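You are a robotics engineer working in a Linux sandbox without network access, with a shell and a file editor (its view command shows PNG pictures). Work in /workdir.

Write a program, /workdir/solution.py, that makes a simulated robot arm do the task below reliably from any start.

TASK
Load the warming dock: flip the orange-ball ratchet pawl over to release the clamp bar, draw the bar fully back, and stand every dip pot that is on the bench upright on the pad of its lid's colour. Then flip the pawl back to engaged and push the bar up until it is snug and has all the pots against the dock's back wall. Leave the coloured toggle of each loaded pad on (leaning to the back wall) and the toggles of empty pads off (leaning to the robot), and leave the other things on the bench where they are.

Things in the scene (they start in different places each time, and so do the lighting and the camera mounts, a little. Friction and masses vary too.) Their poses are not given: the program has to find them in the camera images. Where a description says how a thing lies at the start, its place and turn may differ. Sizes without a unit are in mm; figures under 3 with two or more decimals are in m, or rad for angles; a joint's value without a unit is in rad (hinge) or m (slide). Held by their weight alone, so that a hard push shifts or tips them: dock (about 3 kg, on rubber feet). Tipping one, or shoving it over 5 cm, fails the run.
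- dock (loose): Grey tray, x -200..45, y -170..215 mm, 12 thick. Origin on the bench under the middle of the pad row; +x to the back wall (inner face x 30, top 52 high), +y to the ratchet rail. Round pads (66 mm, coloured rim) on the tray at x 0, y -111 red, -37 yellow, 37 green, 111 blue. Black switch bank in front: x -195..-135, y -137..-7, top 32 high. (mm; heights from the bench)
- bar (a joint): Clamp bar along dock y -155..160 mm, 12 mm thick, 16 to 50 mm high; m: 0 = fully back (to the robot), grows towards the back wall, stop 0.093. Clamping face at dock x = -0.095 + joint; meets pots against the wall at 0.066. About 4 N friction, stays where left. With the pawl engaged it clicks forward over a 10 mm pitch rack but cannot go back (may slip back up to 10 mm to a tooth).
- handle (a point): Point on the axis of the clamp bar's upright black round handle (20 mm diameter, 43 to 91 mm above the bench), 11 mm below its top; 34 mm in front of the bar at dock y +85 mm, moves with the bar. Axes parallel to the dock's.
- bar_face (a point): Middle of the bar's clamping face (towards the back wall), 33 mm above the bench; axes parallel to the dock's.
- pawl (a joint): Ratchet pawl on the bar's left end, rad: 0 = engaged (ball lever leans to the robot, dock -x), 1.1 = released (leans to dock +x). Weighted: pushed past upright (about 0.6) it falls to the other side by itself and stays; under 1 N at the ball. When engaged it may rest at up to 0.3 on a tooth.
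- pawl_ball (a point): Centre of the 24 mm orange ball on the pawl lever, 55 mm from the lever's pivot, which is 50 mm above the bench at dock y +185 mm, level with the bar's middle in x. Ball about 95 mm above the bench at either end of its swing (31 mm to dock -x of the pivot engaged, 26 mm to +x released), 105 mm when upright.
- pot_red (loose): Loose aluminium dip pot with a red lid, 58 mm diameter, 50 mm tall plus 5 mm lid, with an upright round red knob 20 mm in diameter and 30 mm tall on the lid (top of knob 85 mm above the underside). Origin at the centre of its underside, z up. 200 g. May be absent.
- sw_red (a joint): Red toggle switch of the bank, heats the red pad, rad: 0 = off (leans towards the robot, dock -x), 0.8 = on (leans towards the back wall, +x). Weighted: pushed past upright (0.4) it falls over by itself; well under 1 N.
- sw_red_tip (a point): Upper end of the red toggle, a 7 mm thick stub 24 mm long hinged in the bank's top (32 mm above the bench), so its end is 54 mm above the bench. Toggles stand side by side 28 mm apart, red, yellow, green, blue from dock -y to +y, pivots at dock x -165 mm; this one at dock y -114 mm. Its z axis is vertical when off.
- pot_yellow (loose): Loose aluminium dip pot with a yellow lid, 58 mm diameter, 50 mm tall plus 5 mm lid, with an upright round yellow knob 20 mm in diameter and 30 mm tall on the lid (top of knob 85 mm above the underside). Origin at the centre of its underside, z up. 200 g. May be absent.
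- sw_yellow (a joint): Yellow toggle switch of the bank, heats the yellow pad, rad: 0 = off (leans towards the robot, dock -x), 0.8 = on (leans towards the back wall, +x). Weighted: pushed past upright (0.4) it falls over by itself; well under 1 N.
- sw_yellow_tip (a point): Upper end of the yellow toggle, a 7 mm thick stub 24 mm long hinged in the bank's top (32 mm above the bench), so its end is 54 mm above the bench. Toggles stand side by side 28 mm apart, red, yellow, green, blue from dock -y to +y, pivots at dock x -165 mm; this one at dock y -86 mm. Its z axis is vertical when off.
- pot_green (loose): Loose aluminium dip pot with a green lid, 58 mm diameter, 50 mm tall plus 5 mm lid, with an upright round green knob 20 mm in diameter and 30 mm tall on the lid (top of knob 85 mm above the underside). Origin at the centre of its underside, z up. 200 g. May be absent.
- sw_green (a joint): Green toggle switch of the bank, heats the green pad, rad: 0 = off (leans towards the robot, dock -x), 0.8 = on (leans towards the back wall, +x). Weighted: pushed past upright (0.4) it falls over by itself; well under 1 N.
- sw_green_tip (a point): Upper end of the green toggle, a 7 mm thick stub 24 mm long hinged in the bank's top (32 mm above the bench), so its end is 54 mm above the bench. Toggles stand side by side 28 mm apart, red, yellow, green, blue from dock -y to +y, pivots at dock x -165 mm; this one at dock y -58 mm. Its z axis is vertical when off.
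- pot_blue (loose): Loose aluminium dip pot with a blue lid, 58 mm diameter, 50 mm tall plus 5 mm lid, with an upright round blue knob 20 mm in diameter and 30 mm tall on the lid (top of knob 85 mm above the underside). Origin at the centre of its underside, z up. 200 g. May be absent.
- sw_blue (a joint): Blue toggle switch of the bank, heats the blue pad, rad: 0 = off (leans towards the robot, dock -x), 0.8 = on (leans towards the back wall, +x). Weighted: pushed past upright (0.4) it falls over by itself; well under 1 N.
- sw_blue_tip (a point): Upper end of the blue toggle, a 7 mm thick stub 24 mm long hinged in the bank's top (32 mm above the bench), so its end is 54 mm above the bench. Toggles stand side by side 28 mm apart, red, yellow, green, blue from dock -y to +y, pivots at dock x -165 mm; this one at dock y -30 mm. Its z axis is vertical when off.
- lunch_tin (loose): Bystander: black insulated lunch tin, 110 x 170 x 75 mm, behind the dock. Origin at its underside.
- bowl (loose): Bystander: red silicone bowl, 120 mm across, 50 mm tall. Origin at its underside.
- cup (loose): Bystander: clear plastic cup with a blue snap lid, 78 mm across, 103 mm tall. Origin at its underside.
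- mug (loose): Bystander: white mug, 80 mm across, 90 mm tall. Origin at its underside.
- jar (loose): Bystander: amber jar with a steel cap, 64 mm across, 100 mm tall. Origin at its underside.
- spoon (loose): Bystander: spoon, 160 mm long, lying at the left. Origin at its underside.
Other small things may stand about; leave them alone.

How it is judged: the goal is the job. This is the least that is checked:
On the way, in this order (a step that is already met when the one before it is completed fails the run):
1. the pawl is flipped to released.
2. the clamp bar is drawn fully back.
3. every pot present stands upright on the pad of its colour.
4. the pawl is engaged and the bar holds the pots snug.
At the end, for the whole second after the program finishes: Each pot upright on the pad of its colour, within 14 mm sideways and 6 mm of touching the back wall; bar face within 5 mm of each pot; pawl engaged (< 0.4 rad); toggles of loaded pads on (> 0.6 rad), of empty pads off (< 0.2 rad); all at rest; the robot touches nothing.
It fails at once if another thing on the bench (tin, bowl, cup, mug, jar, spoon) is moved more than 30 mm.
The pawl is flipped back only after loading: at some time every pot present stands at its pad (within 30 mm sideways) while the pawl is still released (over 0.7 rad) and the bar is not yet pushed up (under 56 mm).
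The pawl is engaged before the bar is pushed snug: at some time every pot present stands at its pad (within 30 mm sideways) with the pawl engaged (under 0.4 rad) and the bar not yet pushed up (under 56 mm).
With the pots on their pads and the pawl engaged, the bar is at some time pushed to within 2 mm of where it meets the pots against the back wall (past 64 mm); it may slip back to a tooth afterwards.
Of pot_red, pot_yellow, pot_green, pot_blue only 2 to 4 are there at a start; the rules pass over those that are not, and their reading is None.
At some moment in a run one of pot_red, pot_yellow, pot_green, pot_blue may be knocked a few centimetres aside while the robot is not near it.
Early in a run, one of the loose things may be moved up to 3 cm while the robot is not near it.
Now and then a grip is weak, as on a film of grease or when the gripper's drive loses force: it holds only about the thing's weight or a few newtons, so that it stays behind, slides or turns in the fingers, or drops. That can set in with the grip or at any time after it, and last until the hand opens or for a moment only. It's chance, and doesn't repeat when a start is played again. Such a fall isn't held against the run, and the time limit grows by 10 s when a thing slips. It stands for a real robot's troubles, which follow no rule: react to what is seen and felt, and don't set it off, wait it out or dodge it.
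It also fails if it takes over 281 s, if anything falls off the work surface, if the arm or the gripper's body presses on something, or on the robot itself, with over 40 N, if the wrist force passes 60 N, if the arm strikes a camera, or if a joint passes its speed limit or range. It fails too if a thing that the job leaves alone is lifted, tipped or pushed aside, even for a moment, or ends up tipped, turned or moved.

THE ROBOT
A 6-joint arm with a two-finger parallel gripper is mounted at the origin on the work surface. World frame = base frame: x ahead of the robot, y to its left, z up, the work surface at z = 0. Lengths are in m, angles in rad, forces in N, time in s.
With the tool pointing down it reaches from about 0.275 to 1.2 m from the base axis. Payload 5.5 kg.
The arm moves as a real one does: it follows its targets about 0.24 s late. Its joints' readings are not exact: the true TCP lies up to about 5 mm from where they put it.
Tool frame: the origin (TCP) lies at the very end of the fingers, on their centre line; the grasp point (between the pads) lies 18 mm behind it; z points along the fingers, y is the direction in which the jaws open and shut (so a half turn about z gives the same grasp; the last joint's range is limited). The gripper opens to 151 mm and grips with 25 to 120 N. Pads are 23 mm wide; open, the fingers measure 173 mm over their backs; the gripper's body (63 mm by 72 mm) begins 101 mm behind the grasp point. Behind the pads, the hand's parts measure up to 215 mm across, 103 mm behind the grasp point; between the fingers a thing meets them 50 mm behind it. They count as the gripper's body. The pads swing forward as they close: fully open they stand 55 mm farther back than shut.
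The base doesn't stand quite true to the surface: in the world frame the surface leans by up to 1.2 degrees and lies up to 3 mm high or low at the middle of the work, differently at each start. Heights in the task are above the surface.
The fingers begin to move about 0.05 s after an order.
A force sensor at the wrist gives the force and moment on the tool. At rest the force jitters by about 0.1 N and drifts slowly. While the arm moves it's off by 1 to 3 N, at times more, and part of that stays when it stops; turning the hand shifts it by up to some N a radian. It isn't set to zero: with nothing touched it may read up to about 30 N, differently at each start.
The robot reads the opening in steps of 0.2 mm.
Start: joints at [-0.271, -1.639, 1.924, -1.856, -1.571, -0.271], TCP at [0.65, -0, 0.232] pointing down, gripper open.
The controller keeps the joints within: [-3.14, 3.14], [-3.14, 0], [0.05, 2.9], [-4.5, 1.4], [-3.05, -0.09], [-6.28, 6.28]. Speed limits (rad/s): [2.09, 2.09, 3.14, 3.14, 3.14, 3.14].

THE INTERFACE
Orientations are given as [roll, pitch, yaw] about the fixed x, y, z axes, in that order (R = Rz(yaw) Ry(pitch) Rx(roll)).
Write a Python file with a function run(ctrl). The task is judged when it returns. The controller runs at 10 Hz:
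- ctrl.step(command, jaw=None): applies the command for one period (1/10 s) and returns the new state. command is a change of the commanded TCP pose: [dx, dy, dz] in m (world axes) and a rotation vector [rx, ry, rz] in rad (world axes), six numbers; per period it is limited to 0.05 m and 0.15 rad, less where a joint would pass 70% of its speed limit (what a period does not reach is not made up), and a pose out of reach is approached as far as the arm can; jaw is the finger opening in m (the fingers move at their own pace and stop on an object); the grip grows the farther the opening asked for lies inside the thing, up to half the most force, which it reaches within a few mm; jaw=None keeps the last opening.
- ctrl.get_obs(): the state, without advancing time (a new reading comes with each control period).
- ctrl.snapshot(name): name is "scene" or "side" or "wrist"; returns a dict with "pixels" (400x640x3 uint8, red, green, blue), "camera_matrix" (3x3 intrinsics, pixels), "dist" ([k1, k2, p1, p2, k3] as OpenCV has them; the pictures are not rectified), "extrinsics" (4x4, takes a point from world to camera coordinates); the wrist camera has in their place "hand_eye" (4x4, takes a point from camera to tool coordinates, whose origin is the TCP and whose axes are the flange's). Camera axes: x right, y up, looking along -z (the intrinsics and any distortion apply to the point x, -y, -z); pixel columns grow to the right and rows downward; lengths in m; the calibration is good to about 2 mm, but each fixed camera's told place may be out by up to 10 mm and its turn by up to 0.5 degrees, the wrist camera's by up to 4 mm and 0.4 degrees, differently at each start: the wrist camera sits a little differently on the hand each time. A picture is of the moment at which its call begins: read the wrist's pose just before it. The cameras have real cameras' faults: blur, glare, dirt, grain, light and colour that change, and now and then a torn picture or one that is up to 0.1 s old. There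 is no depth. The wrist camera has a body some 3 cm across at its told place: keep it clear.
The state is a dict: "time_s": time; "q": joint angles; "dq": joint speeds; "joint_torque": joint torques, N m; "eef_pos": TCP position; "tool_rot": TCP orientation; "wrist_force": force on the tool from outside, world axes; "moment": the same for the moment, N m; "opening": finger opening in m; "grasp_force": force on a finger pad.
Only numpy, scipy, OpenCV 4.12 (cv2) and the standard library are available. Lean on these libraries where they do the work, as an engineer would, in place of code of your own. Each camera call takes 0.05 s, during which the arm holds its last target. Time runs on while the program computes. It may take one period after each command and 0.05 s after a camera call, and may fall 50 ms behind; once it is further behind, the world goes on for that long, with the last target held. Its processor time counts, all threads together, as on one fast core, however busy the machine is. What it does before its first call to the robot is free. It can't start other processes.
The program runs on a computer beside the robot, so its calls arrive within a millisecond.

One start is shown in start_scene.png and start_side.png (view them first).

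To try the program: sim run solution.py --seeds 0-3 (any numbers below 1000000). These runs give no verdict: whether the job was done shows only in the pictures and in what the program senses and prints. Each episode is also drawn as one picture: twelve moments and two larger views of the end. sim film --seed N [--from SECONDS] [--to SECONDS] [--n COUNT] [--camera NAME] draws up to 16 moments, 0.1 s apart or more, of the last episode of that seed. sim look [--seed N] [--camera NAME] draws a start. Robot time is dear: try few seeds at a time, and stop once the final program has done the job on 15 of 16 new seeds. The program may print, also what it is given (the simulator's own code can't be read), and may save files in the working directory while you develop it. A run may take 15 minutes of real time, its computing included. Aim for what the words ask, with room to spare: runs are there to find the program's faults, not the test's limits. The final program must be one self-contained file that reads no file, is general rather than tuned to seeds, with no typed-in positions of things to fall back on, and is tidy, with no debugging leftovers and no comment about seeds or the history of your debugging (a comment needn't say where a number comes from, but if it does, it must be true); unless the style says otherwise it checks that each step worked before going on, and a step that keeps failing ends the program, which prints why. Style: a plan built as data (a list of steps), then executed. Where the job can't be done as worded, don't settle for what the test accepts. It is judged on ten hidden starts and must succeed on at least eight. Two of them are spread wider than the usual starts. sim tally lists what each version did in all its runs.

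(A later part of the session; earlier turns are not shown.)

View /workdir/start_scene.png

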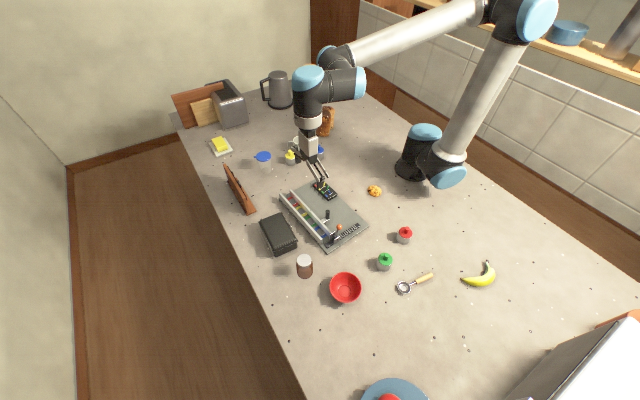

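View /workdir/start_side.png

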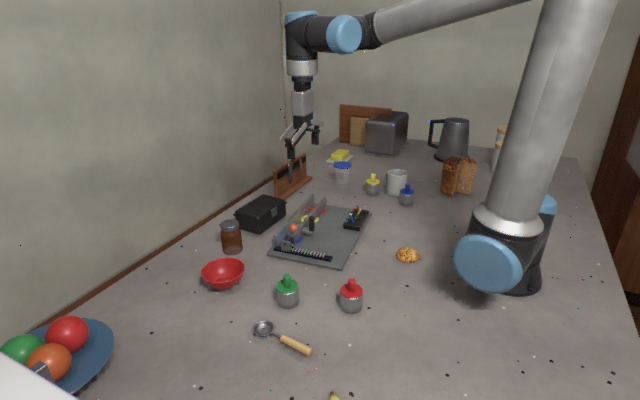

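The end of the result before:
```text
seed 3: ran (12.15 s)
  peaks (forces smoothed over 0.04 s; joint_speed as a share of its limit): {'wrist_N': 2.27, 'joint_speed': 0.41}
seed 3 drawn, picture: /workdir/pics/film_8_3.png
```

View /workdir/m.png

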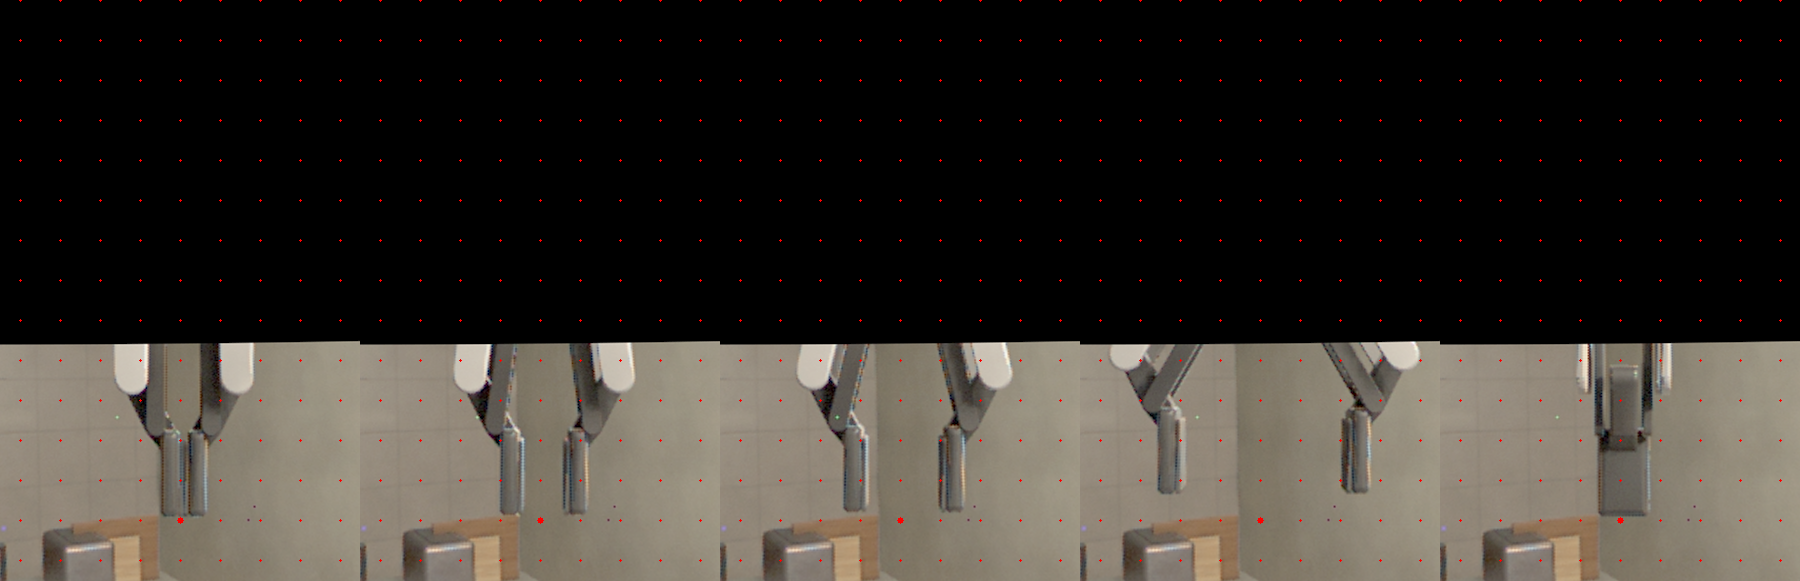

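```bash
cd /workdir; cat > vis.py <<'E'
"""Load the warming dock: a plan of checked steps, guided by the wrist camera and the force sensor."""
from collections import namedtuple

import cv2
import numpy as np
from scipy.ndimage import map_coordinates
from scipy.optimize import least_squares
from scipy.spatial.transform import Rotation

cv2.setNumThreads(1)

# ---- Shapes of things, in m. Dock coordinates, unless they describe a pot or the hand.
COLOURS = ("red", "yellow", "green", "blue")
PAD_Y = dict(zip(COLOURS, (-0.111, -0.037, 0.037, 0.111)))
PAD_R, PAD_INNER_R, PAD_Z = 0.033, 0.020, 0.013
TRAY_X, TRAY_Y, TRAY_Z = (-0.200, 0.045), (-0.170, 0.215), 0.012
WALL_X, WALL_Z = 0.030, 0.052
BAR_FACE_X, BAR_THICK, BAR_Y, BAR_Z = -0.095, 0.012, (-0.155, 0.160), (0.016, 0.050)
BAR_SNUG, BAR_STOP = 0.066, 0.093
HANDLE_X, HANDLE_Y, HANDLE_R = -0.135, 0.085, 0.010
PAWL_X, PAWL_Y = -0.101, 0.185
BALL_R, BALL_Z, BALL_ENGAGED, BALL_RELEASED = 0.012, 0.097, -0.031, 0.026
TOGGLE_Y = dict(zip(COLOURS, (-0.114, -0.086, -0.058, -0.030)))
TOGGLE_X, TOGGLE_R, TOGGLE_LEAN, BANK_Z = -0.165, 0.0035, 0.4, 0.032
LABEL_X, LABEL_HALF = -0.143, (0.005, 0.009)
POT_R, LID_R, LID_Z, KNOB_R, KNOB_Z = 0.029, 0.027, 0.055, 0.010, 0.085
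FINGER_HALF = 0.0115

# Centre and half width of each colour's hue, in degrees.
HUES = {"red": (-2, 20), "orange": (20, 16), "yellow": (52, 22), "green": (135, 45), "blue": (226, 32)}
X, Y, Z = np.eye(3)


# ---- Geometry
def pose(position, rotvec=(0, 0, 0)):
    T = np.eye(4)
    T[:3, :3] = Rotation.from_rotvec(rotvec).as_matrix()
    T[:3, 3] = position
    return T


def apply(T, points):
    return np.asarray(points, float) @ T[:3, :3].T + T[:3, 3]


def unit(v):
    return v / (np.linalg.norm(v, axis=-1, keepdims=True) + 1e-12)


def circle(radius, centre, n=32):
    a = np.linspace(0, 2 * np.pi, n, endpoint=False)
    return radius * np.c_[np.cos(a), np.sin(a), np.zeros(n)] + centre


def grid(xs, ys, zs):
    return np.stack(np.meshgrid(xs, ys, zs, indexing="ij"), -1).reshape(-1, 3)


def sample(image, uv):
    return map_coordinates(image, [uv[..., 1], uv[..., 0]], order=1, mode="nearest")


POT_TOP = [np.r_[circle(LID_R, Z * LID_Z), circle(LID_R, Z * (LID_Z - 0.005))],
           np.r_[circle(KNOB_R, Z * LID_Z, 16), circle(KNOB_R, Z * KNOB_Z, 16)]]
BALL = [np.concatenate([circle(BALL_R * np.cos(a), Z * BALL_R * np.sin(a), 20) for a in np.linspace(-1.4, 1.4, 11)])]


# ---- Vision
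def balance(image):
    """Take out the colour of the light, as the grey surfaces show it, and its level."""
    image = image * (100 / np.maximum(np.median(image[:260:4, ::4], axis=(0, 1)), 1))
    small = cv2.resize(image, (80, 50), interpolation=cv2.INTER_AREA)
    grey = np.ptp(small, axis=2) < 0.25 * small.max(axis=2)
    cast = cv2.GaussianBlur(small * grey[..., None], (0, 0), 6) + 1
    return image * cv2.resize(cast.mean(axis=2, keepdims=True) / cast, image.shape[1::-1])


class View:
    """A wrist picture, as colour maps, with the geometry to go with it.

    `mount` is the correction to the told hand-eye pose; all views share it.
    """

    def __init__(self, shots, tool, opening, mount):
        self.tool, self.mount = tool, mount
        self.K, self.dist, self.hand_eye = (np.array(shots[0][k], float) for k in ("camera_matrix", "dist", "hand_eye"))
        a, b, c = (s["pixels"] for s in shots)
        median = np.maximum(np.minimum(a, b), np.minimum(np.maximum(a, b), c))
        image = cv2.GaussianBlur(balance(median.astype(np.float32)), (0, 0), 0.7)
        hue, saturation, self.value = cv2.split(cv2.cvtColor(image, cv2.COLOR_RGB2HSV))
        self.chroma = {}
        for colour, (centre, width) in HUES.items():
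            off = np.abs(hue - centre)
            off = np.minimum(off, np.abs(360 - off))
            self.chroma[colour] = saturation * self.value * np.clip(2 - 2 * off / width, 0, 1)
        self.hidden = self.silhouette([apply(tool, part) for part in hand_shape(opening)])
        self.hidden[[0, -1]] = self.hidden[:, [0, -1]] = 1

    def camera(self, mount=None):
        mount = self.mount if mount is None else mount
        return self.tool @ pose(mount[:3]) @ self.hand_eye @ pose((0, 0, 0), mount[3:])

    def project(self, points, mount=None):
        T = self.camera(mount)
        p = (np.reshape(points, (-1, 3)) - T[:3, 3]) @ T[:3, :3] * (1, -1, -1)
        p[:, 2] = np.maximum(p[:, 2], 0.01)
        if self.dist.any():
            return cv2.projectPoints(p, np.zeros(3), np.zeros(3), self.K, self.dist)[0][:, 0]
        return (p / p[:, 2:]) @ self.K[:2].T

    def on_plane(self, uv, frame, height):
        """The world point that a pixel shows, if it lies at this height in this frame."""
        x, y = cv2.undistortPoints(np.array([[uv]], float), self.K, self.dist).ravel()
        T = np.linalg.inv(frame) @ self.camera()
        ray = T[:3, :3] @ (x, -y, -1)
        return apply(frame, T[:3, 3] + ray * (height - T[2, 3]) / ray[2])

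    def silhouette(self, parts):
        mask = np.zeros(self.value.shape, np.uint8)
        for part in parts:
            hull = cv2.convexHull(np.round(self.project(part) * 16).astype(np.int32))
            cv2.fillConvexPoly(mask, hull, 1, shift=4)
        return mask

    def tint(self, colour):
        return self.chroma[colour] / (self.value + 25)

    def blobs(self, colour, min_area=50):
        """Centre and mask of each patch of a colour."""
        mask = cv2.morphologyEx((self.tint(colour) > 0.2).astype(np.uint8), cv2.MORPH_OPEN, np.ones((3, 3)))
        n, labels, stats, centres = cv2.connectedComponentsWithStats(mask)
        return [(centres[i], labels == i) for i in range(1, n) if stats[i, cv2.CC_STAT_AREA] >= min_area]

    def edges(self, colour, uv, outward, reach, hidden):
        """Look along normals for where a colour ends; returns the pixels and which of them are good."""
        steps = np.arange(-reach - 1, reach + 1.01, 0.5)
        line = uv[:, None] + outward[:, None] * steps[:, None]
        profile = sample(self.chroma[colour], line)
        fall = profile[:, :-4] - profile[:, 4:]
        rows, peak = np.arange(len(uv)), fall.argmax(axis=1)
        k = np.clip(peak, 1, fall.shape[1] - 2)
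        before, top, after = fall[rows, k - 1], fall[rows, k], fall[rows, k + 1]
        shift = steps[k + 2] + 0.25 * (after - before) / np.maximum(2 * top - before - after, 1e-6)
        found = uv + outward * shift[:, None]
        good = (k == peak) & (top > 6) & (top > 0.35 * profile[rows, k])
        for side in (-2, 2):
            good &= sample(hidden, found + side * outward) == 0
        return found, good


def hand_shape(opening):
    """Convex parts that cover the gripper, in tool coordinates."""
    half, tip = opening / 2, -0.055 * (max(opening, 0) / 0.151) ** 2.4
    parts = [grid((-0.034, 0.034), (-0.040, 0.040), (-0.24, -0.112))]
    for s in (-1, 1):
        parts.append(grid((-0.014, 0.014), (s * (half - 0.003), s * (half + 0.015)), (tip - 0.045, tip + 0.003)))
        parts.append(np.r_[grid((-0.016, 0.016), (s * half, s * (half + 0.022)), [tip - 0.040]),
                           grid((-0.026, 0.026), (s * (half + 0.012), s * (half + 0.038)), [tip - 0.058]),
                           grid((-0.030, 0.030), (s * 0.005, s * 0.042), [-0.16])])
    return parts


# Model points, the pixels at which their edge was found, and the edge's normals in the picture.
Match = namedtuple("Match", "view points pixels normals")


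def edge_errors(matches, T, mount=None):
    return np.concatenate([np.sum((m.view.project(apply(T, m.points), mount) - m.pixels) * m.normals, axis=1)
                           for m in matches])


def dock_marks(colour):
    """Points on the outlines of a colour's pad rim and switch label, with their outward directions."""
    pad, ring = np.array([0, PAD_Y[colour], PAD_Z]), circle(1, 0)
    sides = np.repeat([X, -X, Y, -Y], 5, axis=0)
    along = np.cross(Z, sides) * np.tile(np.linspace(-0.5, 0.5, 5), 4)[:, None]
    label = (sides + along) * (*LABEL_HALF, 0) + (LABEL_X, TOGGLE_Y[colour], BANK_Z)
    return np.r_[pad + PAD_R * ring, pad + PAD_INNER_R * ring, label], np.r_[ring, -ring, sides]


def match_dock(view, dock, reach, covers):
    wall = grid((WALL_X - 0.002, TRAY_X[1]), TRAY_Y, (TRAY_Z, WALL_Z))
    hidden = view.hidden | view.silhouette([apply(dock, part) for part in [wall, *covers]])
    columns = []
    for colour in COLOURS:
        points, outward = dock_marks(colour)
        uv = view.project(apply(dock, points))
        tangent = unit(view.project(apply(dock, points + 1e-4 * np.cross(Z, outward))) - uv)
        normals = tangent[:, ::-1] * (-1, 1)
        found, good = view.edges(colour, uv, normals, reach, hidden)
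        columns.append((points[good], found[good], normals[good]))
    return Match(view, *(np.concatenate(c) for c in zip(*columns)))


def search_dock(view, level):
    """Slide and turn the pattern of the dock's marks over the bench; `level` is a frame on the bench."""
    cell, n, half = 0.003, 320, 70
    centre = apply(np.linalg.inv(level), view.camera()[:3, 3])
    axis = (np.arange(n) - n / 2) * cell
    layers = []
    for height in (PAD_Z, BANK_Z):
        uv = view.project(apply(level, grid(centre[0] + axis, centre[1] + axis, [height])))
        uv = uv.reshape(n, n, 2).astype(np.float32)
        layers.append([cv2.remap(np.minimum(view.tint(c), 0.35), uv, None, cv2.INTER_LINEAR) for c in COLOURS])
    r = np.hypot(*np.mgrid[-15:16, -15:16]) * cell
    shapes = (((r > PAD_INNER_R) & (r < PAD_R), r < 0.042), (r < 0.006, r < 0.016))
    kernels = [on / on.sum() - (near & ~on) / (near & ~on).sum() for on, near in shapes]
    responses = [np.pad(cv2.filter2D(m, -1, k), half) for maps, k in zip(layers, kernels) for m in maps]
    marks = [(0, PAD_Y[c], 0) for c in COLOURS] + [(LABEL_X, TOGGLE_Y[c], 0) for c in COLOURS]
    best = (-np.inf, None)
    for yaw in np.arange(-0.9, 0.9, 0.015):
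        offsets = np.round(apply(pose((0, 0, 0), Z * yaw), marks)[:, :2] / cell).astype(int) + half
        total = sum(m[i:i + n, j:j + n] for m, (i, j) in zip(responses, offsets))
        i, j = np.unravel_index(total.argmax(), total.shape)
        if total[i, j] > best[0]:
            best = (total[i, j], level @ pose((centre[0] + axis[i], centre[1] + axis[j], 0), Z * yaw))
    return best[1]


def fit_dock(views, dock, covers=(), calibrate=False):
    """Fit the dock's place on the bench; to calibrate, also the bench's lie and the camera mount.

    Returns the dock's pose, the mount, and for each view the number of edge points that agree.
    """
    start = views[0].mount.copy()
    spread = np.array([0.05, 0.05, 0.006, 0.012, 0.012, 0.2] + [0.002] * 3 + [0.004] * 3)
    free = list(range(12)) if calibrate else [0, 1, 5]

    def unpack(x):
        d = np.zeros(12)
        d[free] = x * spread[free]
        return dock @ pose(d[:3], d[3:6]), start + d[6:]

    x = np.zeros(len(free))
    for reach in (5, 3, 3):
        T, mount = unpack(x)
        views[0].mount[:] = mount
        matches = [match_dock(v, T, reach, covers) for v in views]
        views[0].mount[:] = start
        x = least_squares(lambda x: np.r_[edge_errors(matches, *unpack(x)), np.repeat(x / 4, 16)],
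                          x, loss="soft_l1", f_scale=0.4, max_nfev=15).x
    T, mount = unpack(x)
    return T, mount, [int(np.sum(np.abs(edge_errors([m], T, mount)) < 1.5)) for m in matches]


def match_outline(view, colour, parts, T, reach):
    """Match the outline of a coloured body that is made of convex parts."""
    pixels = [view.project(apply(T, part)).astype(np.float32) for part in parts]
    hulls = [cv2.convexHull(uv, returnPoints=False).ravel() for uv in pixels]
    columns = []
    for i, (part, corners, hull) in enumerate(zip(parts, pixels, hulls)):
        loop = np.r_[hull, hull[0]]
        sides = np.diff(corners[loop], axis=0)
        length = np.r_[0, np.cumsum(np.linalg.norm(sides, axis=1))]
        at = np.linspace(0, length[-1], 40, endpoint=False)
        points = np.stack([np.interp(at, length, c) for c in part[loop].T], axis=1)
        normals = unit(sides[np.searchsorted(length[:-1], at, "right") - 1][:, ::-1] * (1, -1))
        uv = view.project(apply(T, points))
        found, good = view.edges(colour, uv, normals, reach, view.hidden)
        for j in set(range(len(parts))) - {i}:
            good &= [cv2.pointPolygonTest(pixels[j][hulls[j]], tuple(p), False) < 0 for p in uv]
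        columns.append((points[good], found[good], normals[good]))
    return Match(view, *(np.concatenate(c) for c in zip(*columns)))


def overlap(view, colour, parts, T):
    """Intersection over union of a body's silhouette with the colour seen in and around it."""
    model = view.silhouette([apply(T, part) for part in parts])
    inside = (model > 0) & (view.hidden == 0)
    if inside.sum() < max(0.5 * model.sum(), 20) or np.median(view.tint(colour)[inside]) < 0.12:
        return 0.0
    near = (cv2.dilate(model, np.ones((13, 13))) > 0) & (view.hidden == 0)
    seen = near & (view.chroma[colour] > 0.35 * np.median(view.chroma[colour][inside]))
    return (seen & inside).sum() / (seen | inside).sum()


def fit_body(views, colour, parts, T, spread, reaches=(7, 4, 3)):
    """Fit a body's pose; `spread` says how far it may shift along and turn about each of its axes."""
    def unpack(x):
        return T @ pose(*np.split(x * spread, 2))

    x = np.zeros(6)
    for reach in reaches:
        matches = [match_outline(v, colour, parts, unpack(x), reach) for v in views]
        x = least_squares(lambda x: np.r_[edge_errors(matches, unpack(x)), np.repeat(x / 4, 16)],
                          x, loss="soft_l1", f_scale=0.5, max_nfev=8).x
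    return unpack(x), min(overlap(v, colour, parts, unpack(x)) for v in views)


def find_bodies(view, colour, parts, dock, height, origin_height):
    """Fit an upright body to each patch of its colour that has about its size, best fit first."""
    found = []
    for centre, mask in view.blobs(colour):
        T = dock.copy()
        T[:3, 3] = view.on_plane(centre, dock, height) + dock[:3, 2] * (origin_height - height)
        area = view.silhouette([apply(T, part) for part in parts]).sum()
        if 0.35 * area < mask.sum() < 2.5 * area:
            found.append(fit_body([view], colour, parts, T, (0.02, 0.02, 0, 0, 0, 0)))
    return sorted(found, key=lambda f: -f[1])
E
cat > t1.py <<'E'
from vis import *
import pickle,time
np.set_printoptions(precision=2,suppress=True,linewidth=150)
R=[]
for k in (2728,36200,19534,45062,91148,38860):
    L=pickle.load(open(f'data/e2_{k}.pkl','rb')); mount=np.zeros(6); t=time.time()
    V=[View(S,pose(o['eef_pos'],Rotation.from_euler('xyz',o['tool_rot']).as_rotvec()),o['opening'],mount) for o,S,_ in L]
    t1=time.time(); D=search_dock(V[0],np.eye(4)); t2=time.time()
    D1,_,n1=fit_dock(V[:1],D); t3=time.time()
    D2,m,n=fit_dock(V,D1,calibrate=True); mount[:]=m; t4=time.time()
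    print(k,D[:3,3]*1e3,D1[:3,3]*1e3,n1,D2[:3,3]*1e3,np.degrees(Rotation.from_matrix(D2[:3,:3]).as_rotvec()),m[:3]*1e3,np.degrees(m[3:]),n,np.diff([t,t1,t2,t3,t4]))
    r=[]
    for v,z,xs,ys in ((V[3],PAD_Z,np.arange(.05,-.05,-.0005),np.arange(.16,-.16,-.0005)),(V[3],BANK_Z,np.arange(-.11,-.21,-.0005),np.arange(0,-.15,-.0005)),(V[4],BANK_Z,np.arange(-.11,-.21,-.0005),np.arange(0,-.15,-.0005))):
        xs=xs[:200]
        im=balance(np.median([s['pixels'] for s in L[V.index(v)][1]],0).astype('f4'))
        uv=v.project(apply(D2,grid(xs,ys,[z]))).reshape(len(xs),len(ys),2).astype('f4')
        o=np.clip(cv2.remap(im,uv,None,cv2.INTER_CUBIC)*1.3,0,255).astype('uint8')[:,:,::-1].copy()
        for c in COLOURS:
            for p in dock_marks(c)[0]: cv2.circle(o,(round((ys[0]-p[1])*2000),round((xs[0]-p[0])*2000)),1,(255,255,255),-1)
        r.append(o)
    R.append(np.hstack(r))
    for i in (1,5):
        t=time.time()
        print('  ',i,[(c,(T[:2,3]*1e3).round().tolist(),round(float(s),2)) for c in COLOURS for T,s in find_bodies(V[i],c,POT_TOP,D2,.058,0) if s>.5],round(time.time()-t,2))
    print('   ball',[[((apply(np.linalg.inv(D2),T[:3,3])*1e3).round().tolist(),round(float(s),2)) for T,s in find_bodies(v,'orange',BALL,D2,BALL_Z,BALL_Z)[:1]] for v in V[:4]])
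cv2.imwrite('m.png',np.vstack(R))
E
OMP_NUM_THREADS=1 python3 t1.py
```

View /workdir/m.png

```text
2728 [671.21  20.22   0.  ] [669.23  20.4    0.  ] [249] [671.4   24.37  -3.73] [ 1.36  0.41 -4.46] [ 3.24 -1.9  -0.39] [-0.14 -0.02  0.38] [254, 193, 231, 221, 249, 209] [0.12 0.12 0.03 0.18]
   1 [('red', [643.0, 376.0], 0.63), ('red', [675.0, -42.0], 0.58), ('red', [-208.0, -570.0], 0.53), ('yellow', [671.0, 18.0], 0.53), ('green', [527.0, 320.0], 0.92), ('blue', [666.0, 155.0], 0.65)] 0.48
   5 [('red', [371.0, -337.0], 0.91), ('yellow', [330.0, 301.0], 0.95), ('blue', [609.0, -242.0], 0.9)] 0.2
   ball [[([-41.0, 189.0, 97.0], 0.84)], [([-41.0, 187.0, 97.0], 0.92)], [([-285.0, -22.0, 97.0], 0.52)], [([-41.0, 190.0, 97.0], 0.84)]]
36200 [599.2   -6.77   0.  ] [596.5   -7.69   0.  ] [262] [595.6   -5.84   1.45] [ 0.58  0.98 -1.31] [-0.49 -2.93  0.16] [ 0.04 -0.23  0.04] [262, 227, 232, 244, 237, 244] [0.17 0.16 0.03 0.19]
   1 [('red', [428.0, 294.0], 0.84), ('red', [645.0, 397.0], 0.67), ('yellow', [599.0, 280.0], 0.92), ('green', [439.0, -247.0], 0.95), ('green', [605.0, 63.0], 0.54), ('blue', [604.0, 128.0], 0.52)] 0.21
   5 [('green', [439.0, -244.0], 0.89), ('blue', [465.0, -350.0], 0.89), ('blue', [670.0, -393.0], 0.75), ('blue', [607.0, 58.0], 0.59)] 0.22
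   ball [[([-39.0, 187.0, 97.0], 0.82)], [([-40.0, 187.0, 97.0], 0.95)], [([250.0, -346.0, 97.0], 0.48)], [([-40.0, 189.0, 97.0], 0.91)]]
19534 [647.2   -6.78   0.  ] [641.08  -5.49   0.  ] [238] [641.66  -5.49  -1.07] [ 1.05 -0.41 -2.82] [-0.79 -0.25 -0.12] [ 0.23 -0.03 -0.04] [237, 217, 249, 226, 238, 222] [0.11 0.14 0.03 0.19]
   1 [('red', [642.0, -69.0], 0.54), ('yellow', [647.0, 2.0], 0.56), ('green', [563.0, 358.0], 0.9), ('green', [649.0, 58.0], 0.62), ('green', [489.0, 791.0], 0.58), ('blue', [654.0, 124.0], 0.62)] 0.27
   5 [('red', [514.0, -361.0], 0.89), ('red', [-222.0, -748.0], 0.61), ('red', [-234.0, -826.0], 0.55), ('red', [635.0, -137.0], 0.54), ('yellow', [639.0, -70.0], 0.52), ('green', [646.0, -10.0], 0.54), ('blue', [531.0, -240.0], 0.91), ('blue', [652.0, 59.0], 0.52)] 0.18
   ball [[([-49.0, 188.0, 97.0], 0.87)], [([-49.0, 186.0, 97.0], 0.96)], [([208.0, -277.0, 97.0], 0.61)], [([-50.0, 188.0, 97.0], 0.89)]]
45062 [ 629.2  -123.78    0.  ] [ 630.57 -125.73    0.  ] [262] [ 632.14 -124.43   -1.52] [-0.63 -0.27  4.47] [ 1.67 -4.1  -0.17] [-0.11 -0.42  0.13] [261, 193, 106, 256, 94, 216] [0.08 0.13 0.01 0.15]
   1 [('red', [445.0, 203.0], 0.9), ('red', [671.0, 351.0], 0.73), ('red', [-210.0, -547.0], 0.56), ('green', [505.0, 400.0], 0.9), ('blue', [628.0, 19.0], 0.53)] 0.3
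   5 [('red', [444.0, 203.0], 0.92), ('red', [-210.0, -742.0], 0.7), ('red', [641.0, -244.0], 0.5), ('yellow', [363.0, -419.0], 0.92), ('yellow', [642.0, -179.0], 0.52), ('green', [636.0, -114.0], 0.52), ('blue', [481.0, -422.0], 0.91), ('blue', [640.0, -51.0], 0.53)] 0.31
   ball [[([-38.0, 187.0, 97.0], 0.89)], [([-38.0, 182.0, 97.0], 0.94)], [([-41.0, 187.0, 97.0], 0.9)], [([-39.0, 188.0, 97.0], 0.89)]]
91148 [695.21   2.22   0.  ] [695.37   2.25   0.  ] [217] [691.37   5.56  -0.03] [ 1.13  0.29 -1.19] [-2.2 -0.8 -0. ] [-0.14 -0.06  0.51] [214, 100, 220, 158, 219, 105] [0.1  0.13 0.02 0.15]
   1 [('red', [672.0, 354.0], 0.72), ('yellow', [572.0, 342.0], 0.87), ('yellow', [504.0, 330.0], 0.67), ('blue', [488.0, 369.0], 0.8)] 0.25
   5 [('yellow', [522.0, -429.0], 0.68), ('yellow', [483.0, -555.0], 0.54), ('green', [508.0, -375.0], 0.9), ('green', [83.0, 281.0], 0.54), ('blue', [693.0, -348.0], 0.73)] 0.24
   ball [[([-44.0, 188.0, 97.0], 0.77)], [([-44.0, 186.0, 97.0], 0.96)], [([151.0, -353.0, 97.0], 0.52)], [([-42.0, 204.0, 97.0], 0.55)]]
38860 [602.2  -75.78   0.  ] [598.83 -78.47   0.  ] [253] [600.54 -75.93   0.69] [ 0.2  -0.87 -4.32] [ 1.95 -2.87  0.08] [-0.05 -0.23  0.38] [254, 201, 162, 238, 162, 228] [0.08 0.14 0.02 0.18]
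   1 [('red', [490.0, 427.0], 0.87), ('red', [-210.0, -465.0], 0.56), ('red', [-211.0, -574.0], 0.53), ('red', [600.0, -137.0], 0.52), ('yellow', [608.0, -72.0], 0.56), ('blue', [492.0, 301.0], 0.83), ('blue', [624.0, 64.0], 0.61)] 0.25
   5 [('red', [-222.0, -900.0], 0.52), ('yellow', [453.0, -493.0], 0.91), ('blue', [442.0, -217.0], 0.61)] 0.28
   ball [[([-38.0, 187.0, 97.0], 0.88)], [([-38.0, 185.0, 97.0], 0.93)], [([-40.0, 186.0, 97.0], 0.95)], [([-39.0, 188.0, 97.0], 0.9)]]
```

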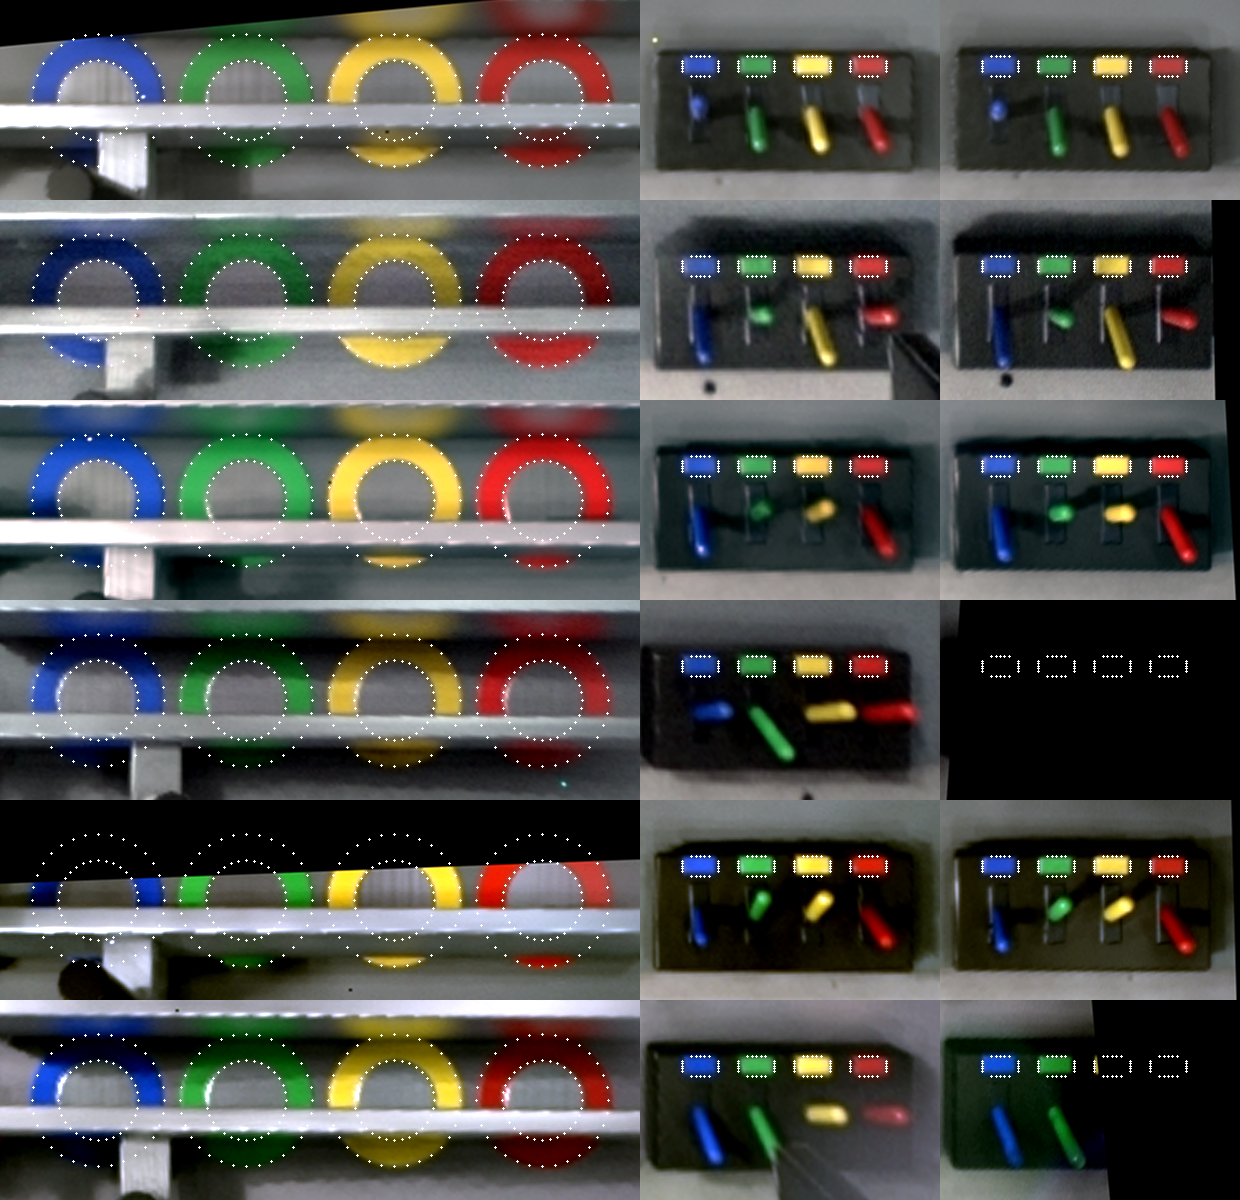

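```bash
cd /workdir; cat > t2.py <<'E'
from vis import *
import vis,pickle,time
np.set_printoptions(precision=2,suppress=True,linewidth=150)
R=[];C=[]
for k in (2728,36200,19534,45062,91148,38860):
    L=pickle.load(open(f'data/e2_{k}.pkl','rb')); mount=np.zeros(6)
    V=[View(S,pose(o['eef_pos'],Rotation.from_euler('xyz',o['tool_rot']).as_rotvec()),o['opening'],mount) for o,S,_ in L]
    D=search_dock(V[0],np.eye(4)); D1,_,n1=fit_dock(V[:1],D); D2,m,n=fit_dock(V,D1,calibrate=True); mount[:]=m
    r=[]
    for i in (1,5):
        v=V[i]; im=np.clip(balance(np.median([s['pixels'] for s in L[i][1]],0).astype('f4')),0,255).astype('uint8')[:,:,::-1]
        t=sum(np.clip(v.tint(c)*2,0,1)[...,None]*np.array(b) for c,b in zip(COLOURS,((0,0,255),(0,255,255),(0,255,0),(255,0,0))))
        if k in(91148,38860,36200): R.append(np.hstack([im,t])[:280])
        for c in COLOURS:
            for T,s in find_bodies(v,c,POT_TOP,D2,.058,0):
                if s>.65:
                    mm=match_outline(v,c,POT_TOP,T,3); e=edge_errors([mm],T); u=v.project(apply(T,Z*.06))[0].astype(int)
                    ins=v.silhouette([apply(T,p) for p in POT_TOP])>0
                    print(k,i,c,T[:2,3],round(s,2),len(e),np.median(e).round(2),e.std().round(2),np.median(v.tint(c)[ins]).round(2),np.median(cv2.cvtColor(im,cv2.COLOR_BGR2HSV)[ins],0)*[2,1,1])
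                    c0=cv2.getRectSubPix(im,(80,80),tuple(map(float,u))); c0=cv2.resize(c0,None,fx=2,fy=2)
                    for p in v.project(apply(T,mm.points)): cv2.circle(c0,tuple(np.round((p-u+39.5)*2+.5).astype(int).tolist()),0,(255,255,255))
                    C.append(c0)
while len(C)%8: C.append(C[0]*0)
cv2.imwrite('m.png',np.vstack(R[2:]+[np.hstack(C[i:i+8]) for i in range(0,len(C),8)]).astype('uint8'))
E
OMP_NUM_THREADS=1 python3 t2.py
```

View /workdir/m.png

```text
2728 1 green [0.53 0.32] 0.92 40 -0.52 0.24 0.41 [134. 123. 160.]
2728 5 red [ 0.37 -0.34] 0.91 36 -0.59 0.33 0.61 [  4. 187. 126.]
2728 5 yellow [0.33 0.3 ] 0.95 26 0.2 0.38 0.44 [ 48. 132. 127.]
2728 5 blue [ 0.61 -0.24] 0.9 40 -0.79 0.28 0.61 [226. 191. 119.]
36200 1 red [0.43 0.29] 0.84 40 -0.74 0.24 0.36 [356. 110. 141.]
36200 1 red [0.65 0.4 ] 0.67 9 0.02 1.32 0.74 [  0. 255.  83.]
36200 1 yellow [0.6  0.28] 0.92 40 -0.67 0.17 0.62 [ 52. 179. 180.]
36200 1 green [ 0.44 -0.25] 0.95 24 -0.0 0.2 0.63 [134. 206.  86.]
36200 5 green [ 0.44 -0.24] 0.89 40 -0.58 0.16 0.39 [136. 120. 128.]
36200 5 blue [ 0.47 -0.35] 0.89 40 -0.75 0.17 0.6 [226. 179. 137.]
36200 5 blue [ 0.67 -0.39] 0.75 9 -0.09 0.98 0.7 [224.  206.5 155. ]
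19534 1 green [0.56 0.36] 0.9 40 -0.78 0.28 0.57 [138. 167. 167.]
19534 5 red [ 0.51 -0.36] 0.89 40 -0.95 0.21 0.68 [  0. 202. 162.]
19534 5 blue [ 0.53 -0.24] 0.91 40 -0.66 0.22 0.73 [224. 218. 146.]
45062 1 red [0.45 0.2 ] 0.9 40 -0.66 0.75 0.73 [  0. 220. 141.]
45062 1 red [0.67 0.35] 0.73 8 -0.09 1.16 0.66 [  0. 196. 156.]
45062 1 green [0.5 0.4] 0.9 40 -0.54 0.3 0.48 [132. 147. 128.]
45062 5 red [0.44 0.2 ] 0.92 48 0.14 0.66 0.68 [  0. 211. 119.]
45062 5 red [-0.21 -0.74] 0.7 19 -0.06 1.02 0.45 [  0. 255.  21.]
45062 5 yellow [ 0.36 -0.42] 0.92 29 -0.22 0.3 0.63 [ 50. 185. 161.]
45062 5 blue [ 0.48 -0.42] 0.91 38 -0.57 0.17 0.75 [224. 230. 124.]
91148 1 red [0.67 0.35] 0.72 8 0.03 1.22 0.8 [  0. 255. 108.]
91148 1 yellow [0.57 0.34] 0.87 39 -0.59 0.63 0.71 [ 54. 204. 210.]
91148 1 yellow [0.5  0.33] 0.67 28 0.04 1.22 0.24 [ 48. 118.  56.]
91148 1 blue [0.49 0.37] 0.8 40 -0.32 0.56 0.66 [226. 194. 192.]
91148 5 yellow [ 0.52 -0.43] 0.68 18 0.99 1.3 0.24 [48. 89. 63.]
91148 5 green [ 0.51 -0.38] 0.9 40 -0.85 0.4 0.61 [124. 182. 154.]
91148 5 blue [ 0.69 -0.35] 0.73 9 0.08 0.92 0.78 [226. 227. 181.]
38860 1 red [0.49 0.43] 0.87 40 -0.9 0.43 0.53 [356. 154. 195.]
38860 1 blue [0.49 0.3 ] 0.83 40 -0.77 0.26 0.76 [226. 221. 199.]
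38860 5 yellow [ 0.45 -0.49] 0.91 44 -0.37 0.48 0.73 [ 50. 211. 187.]
```

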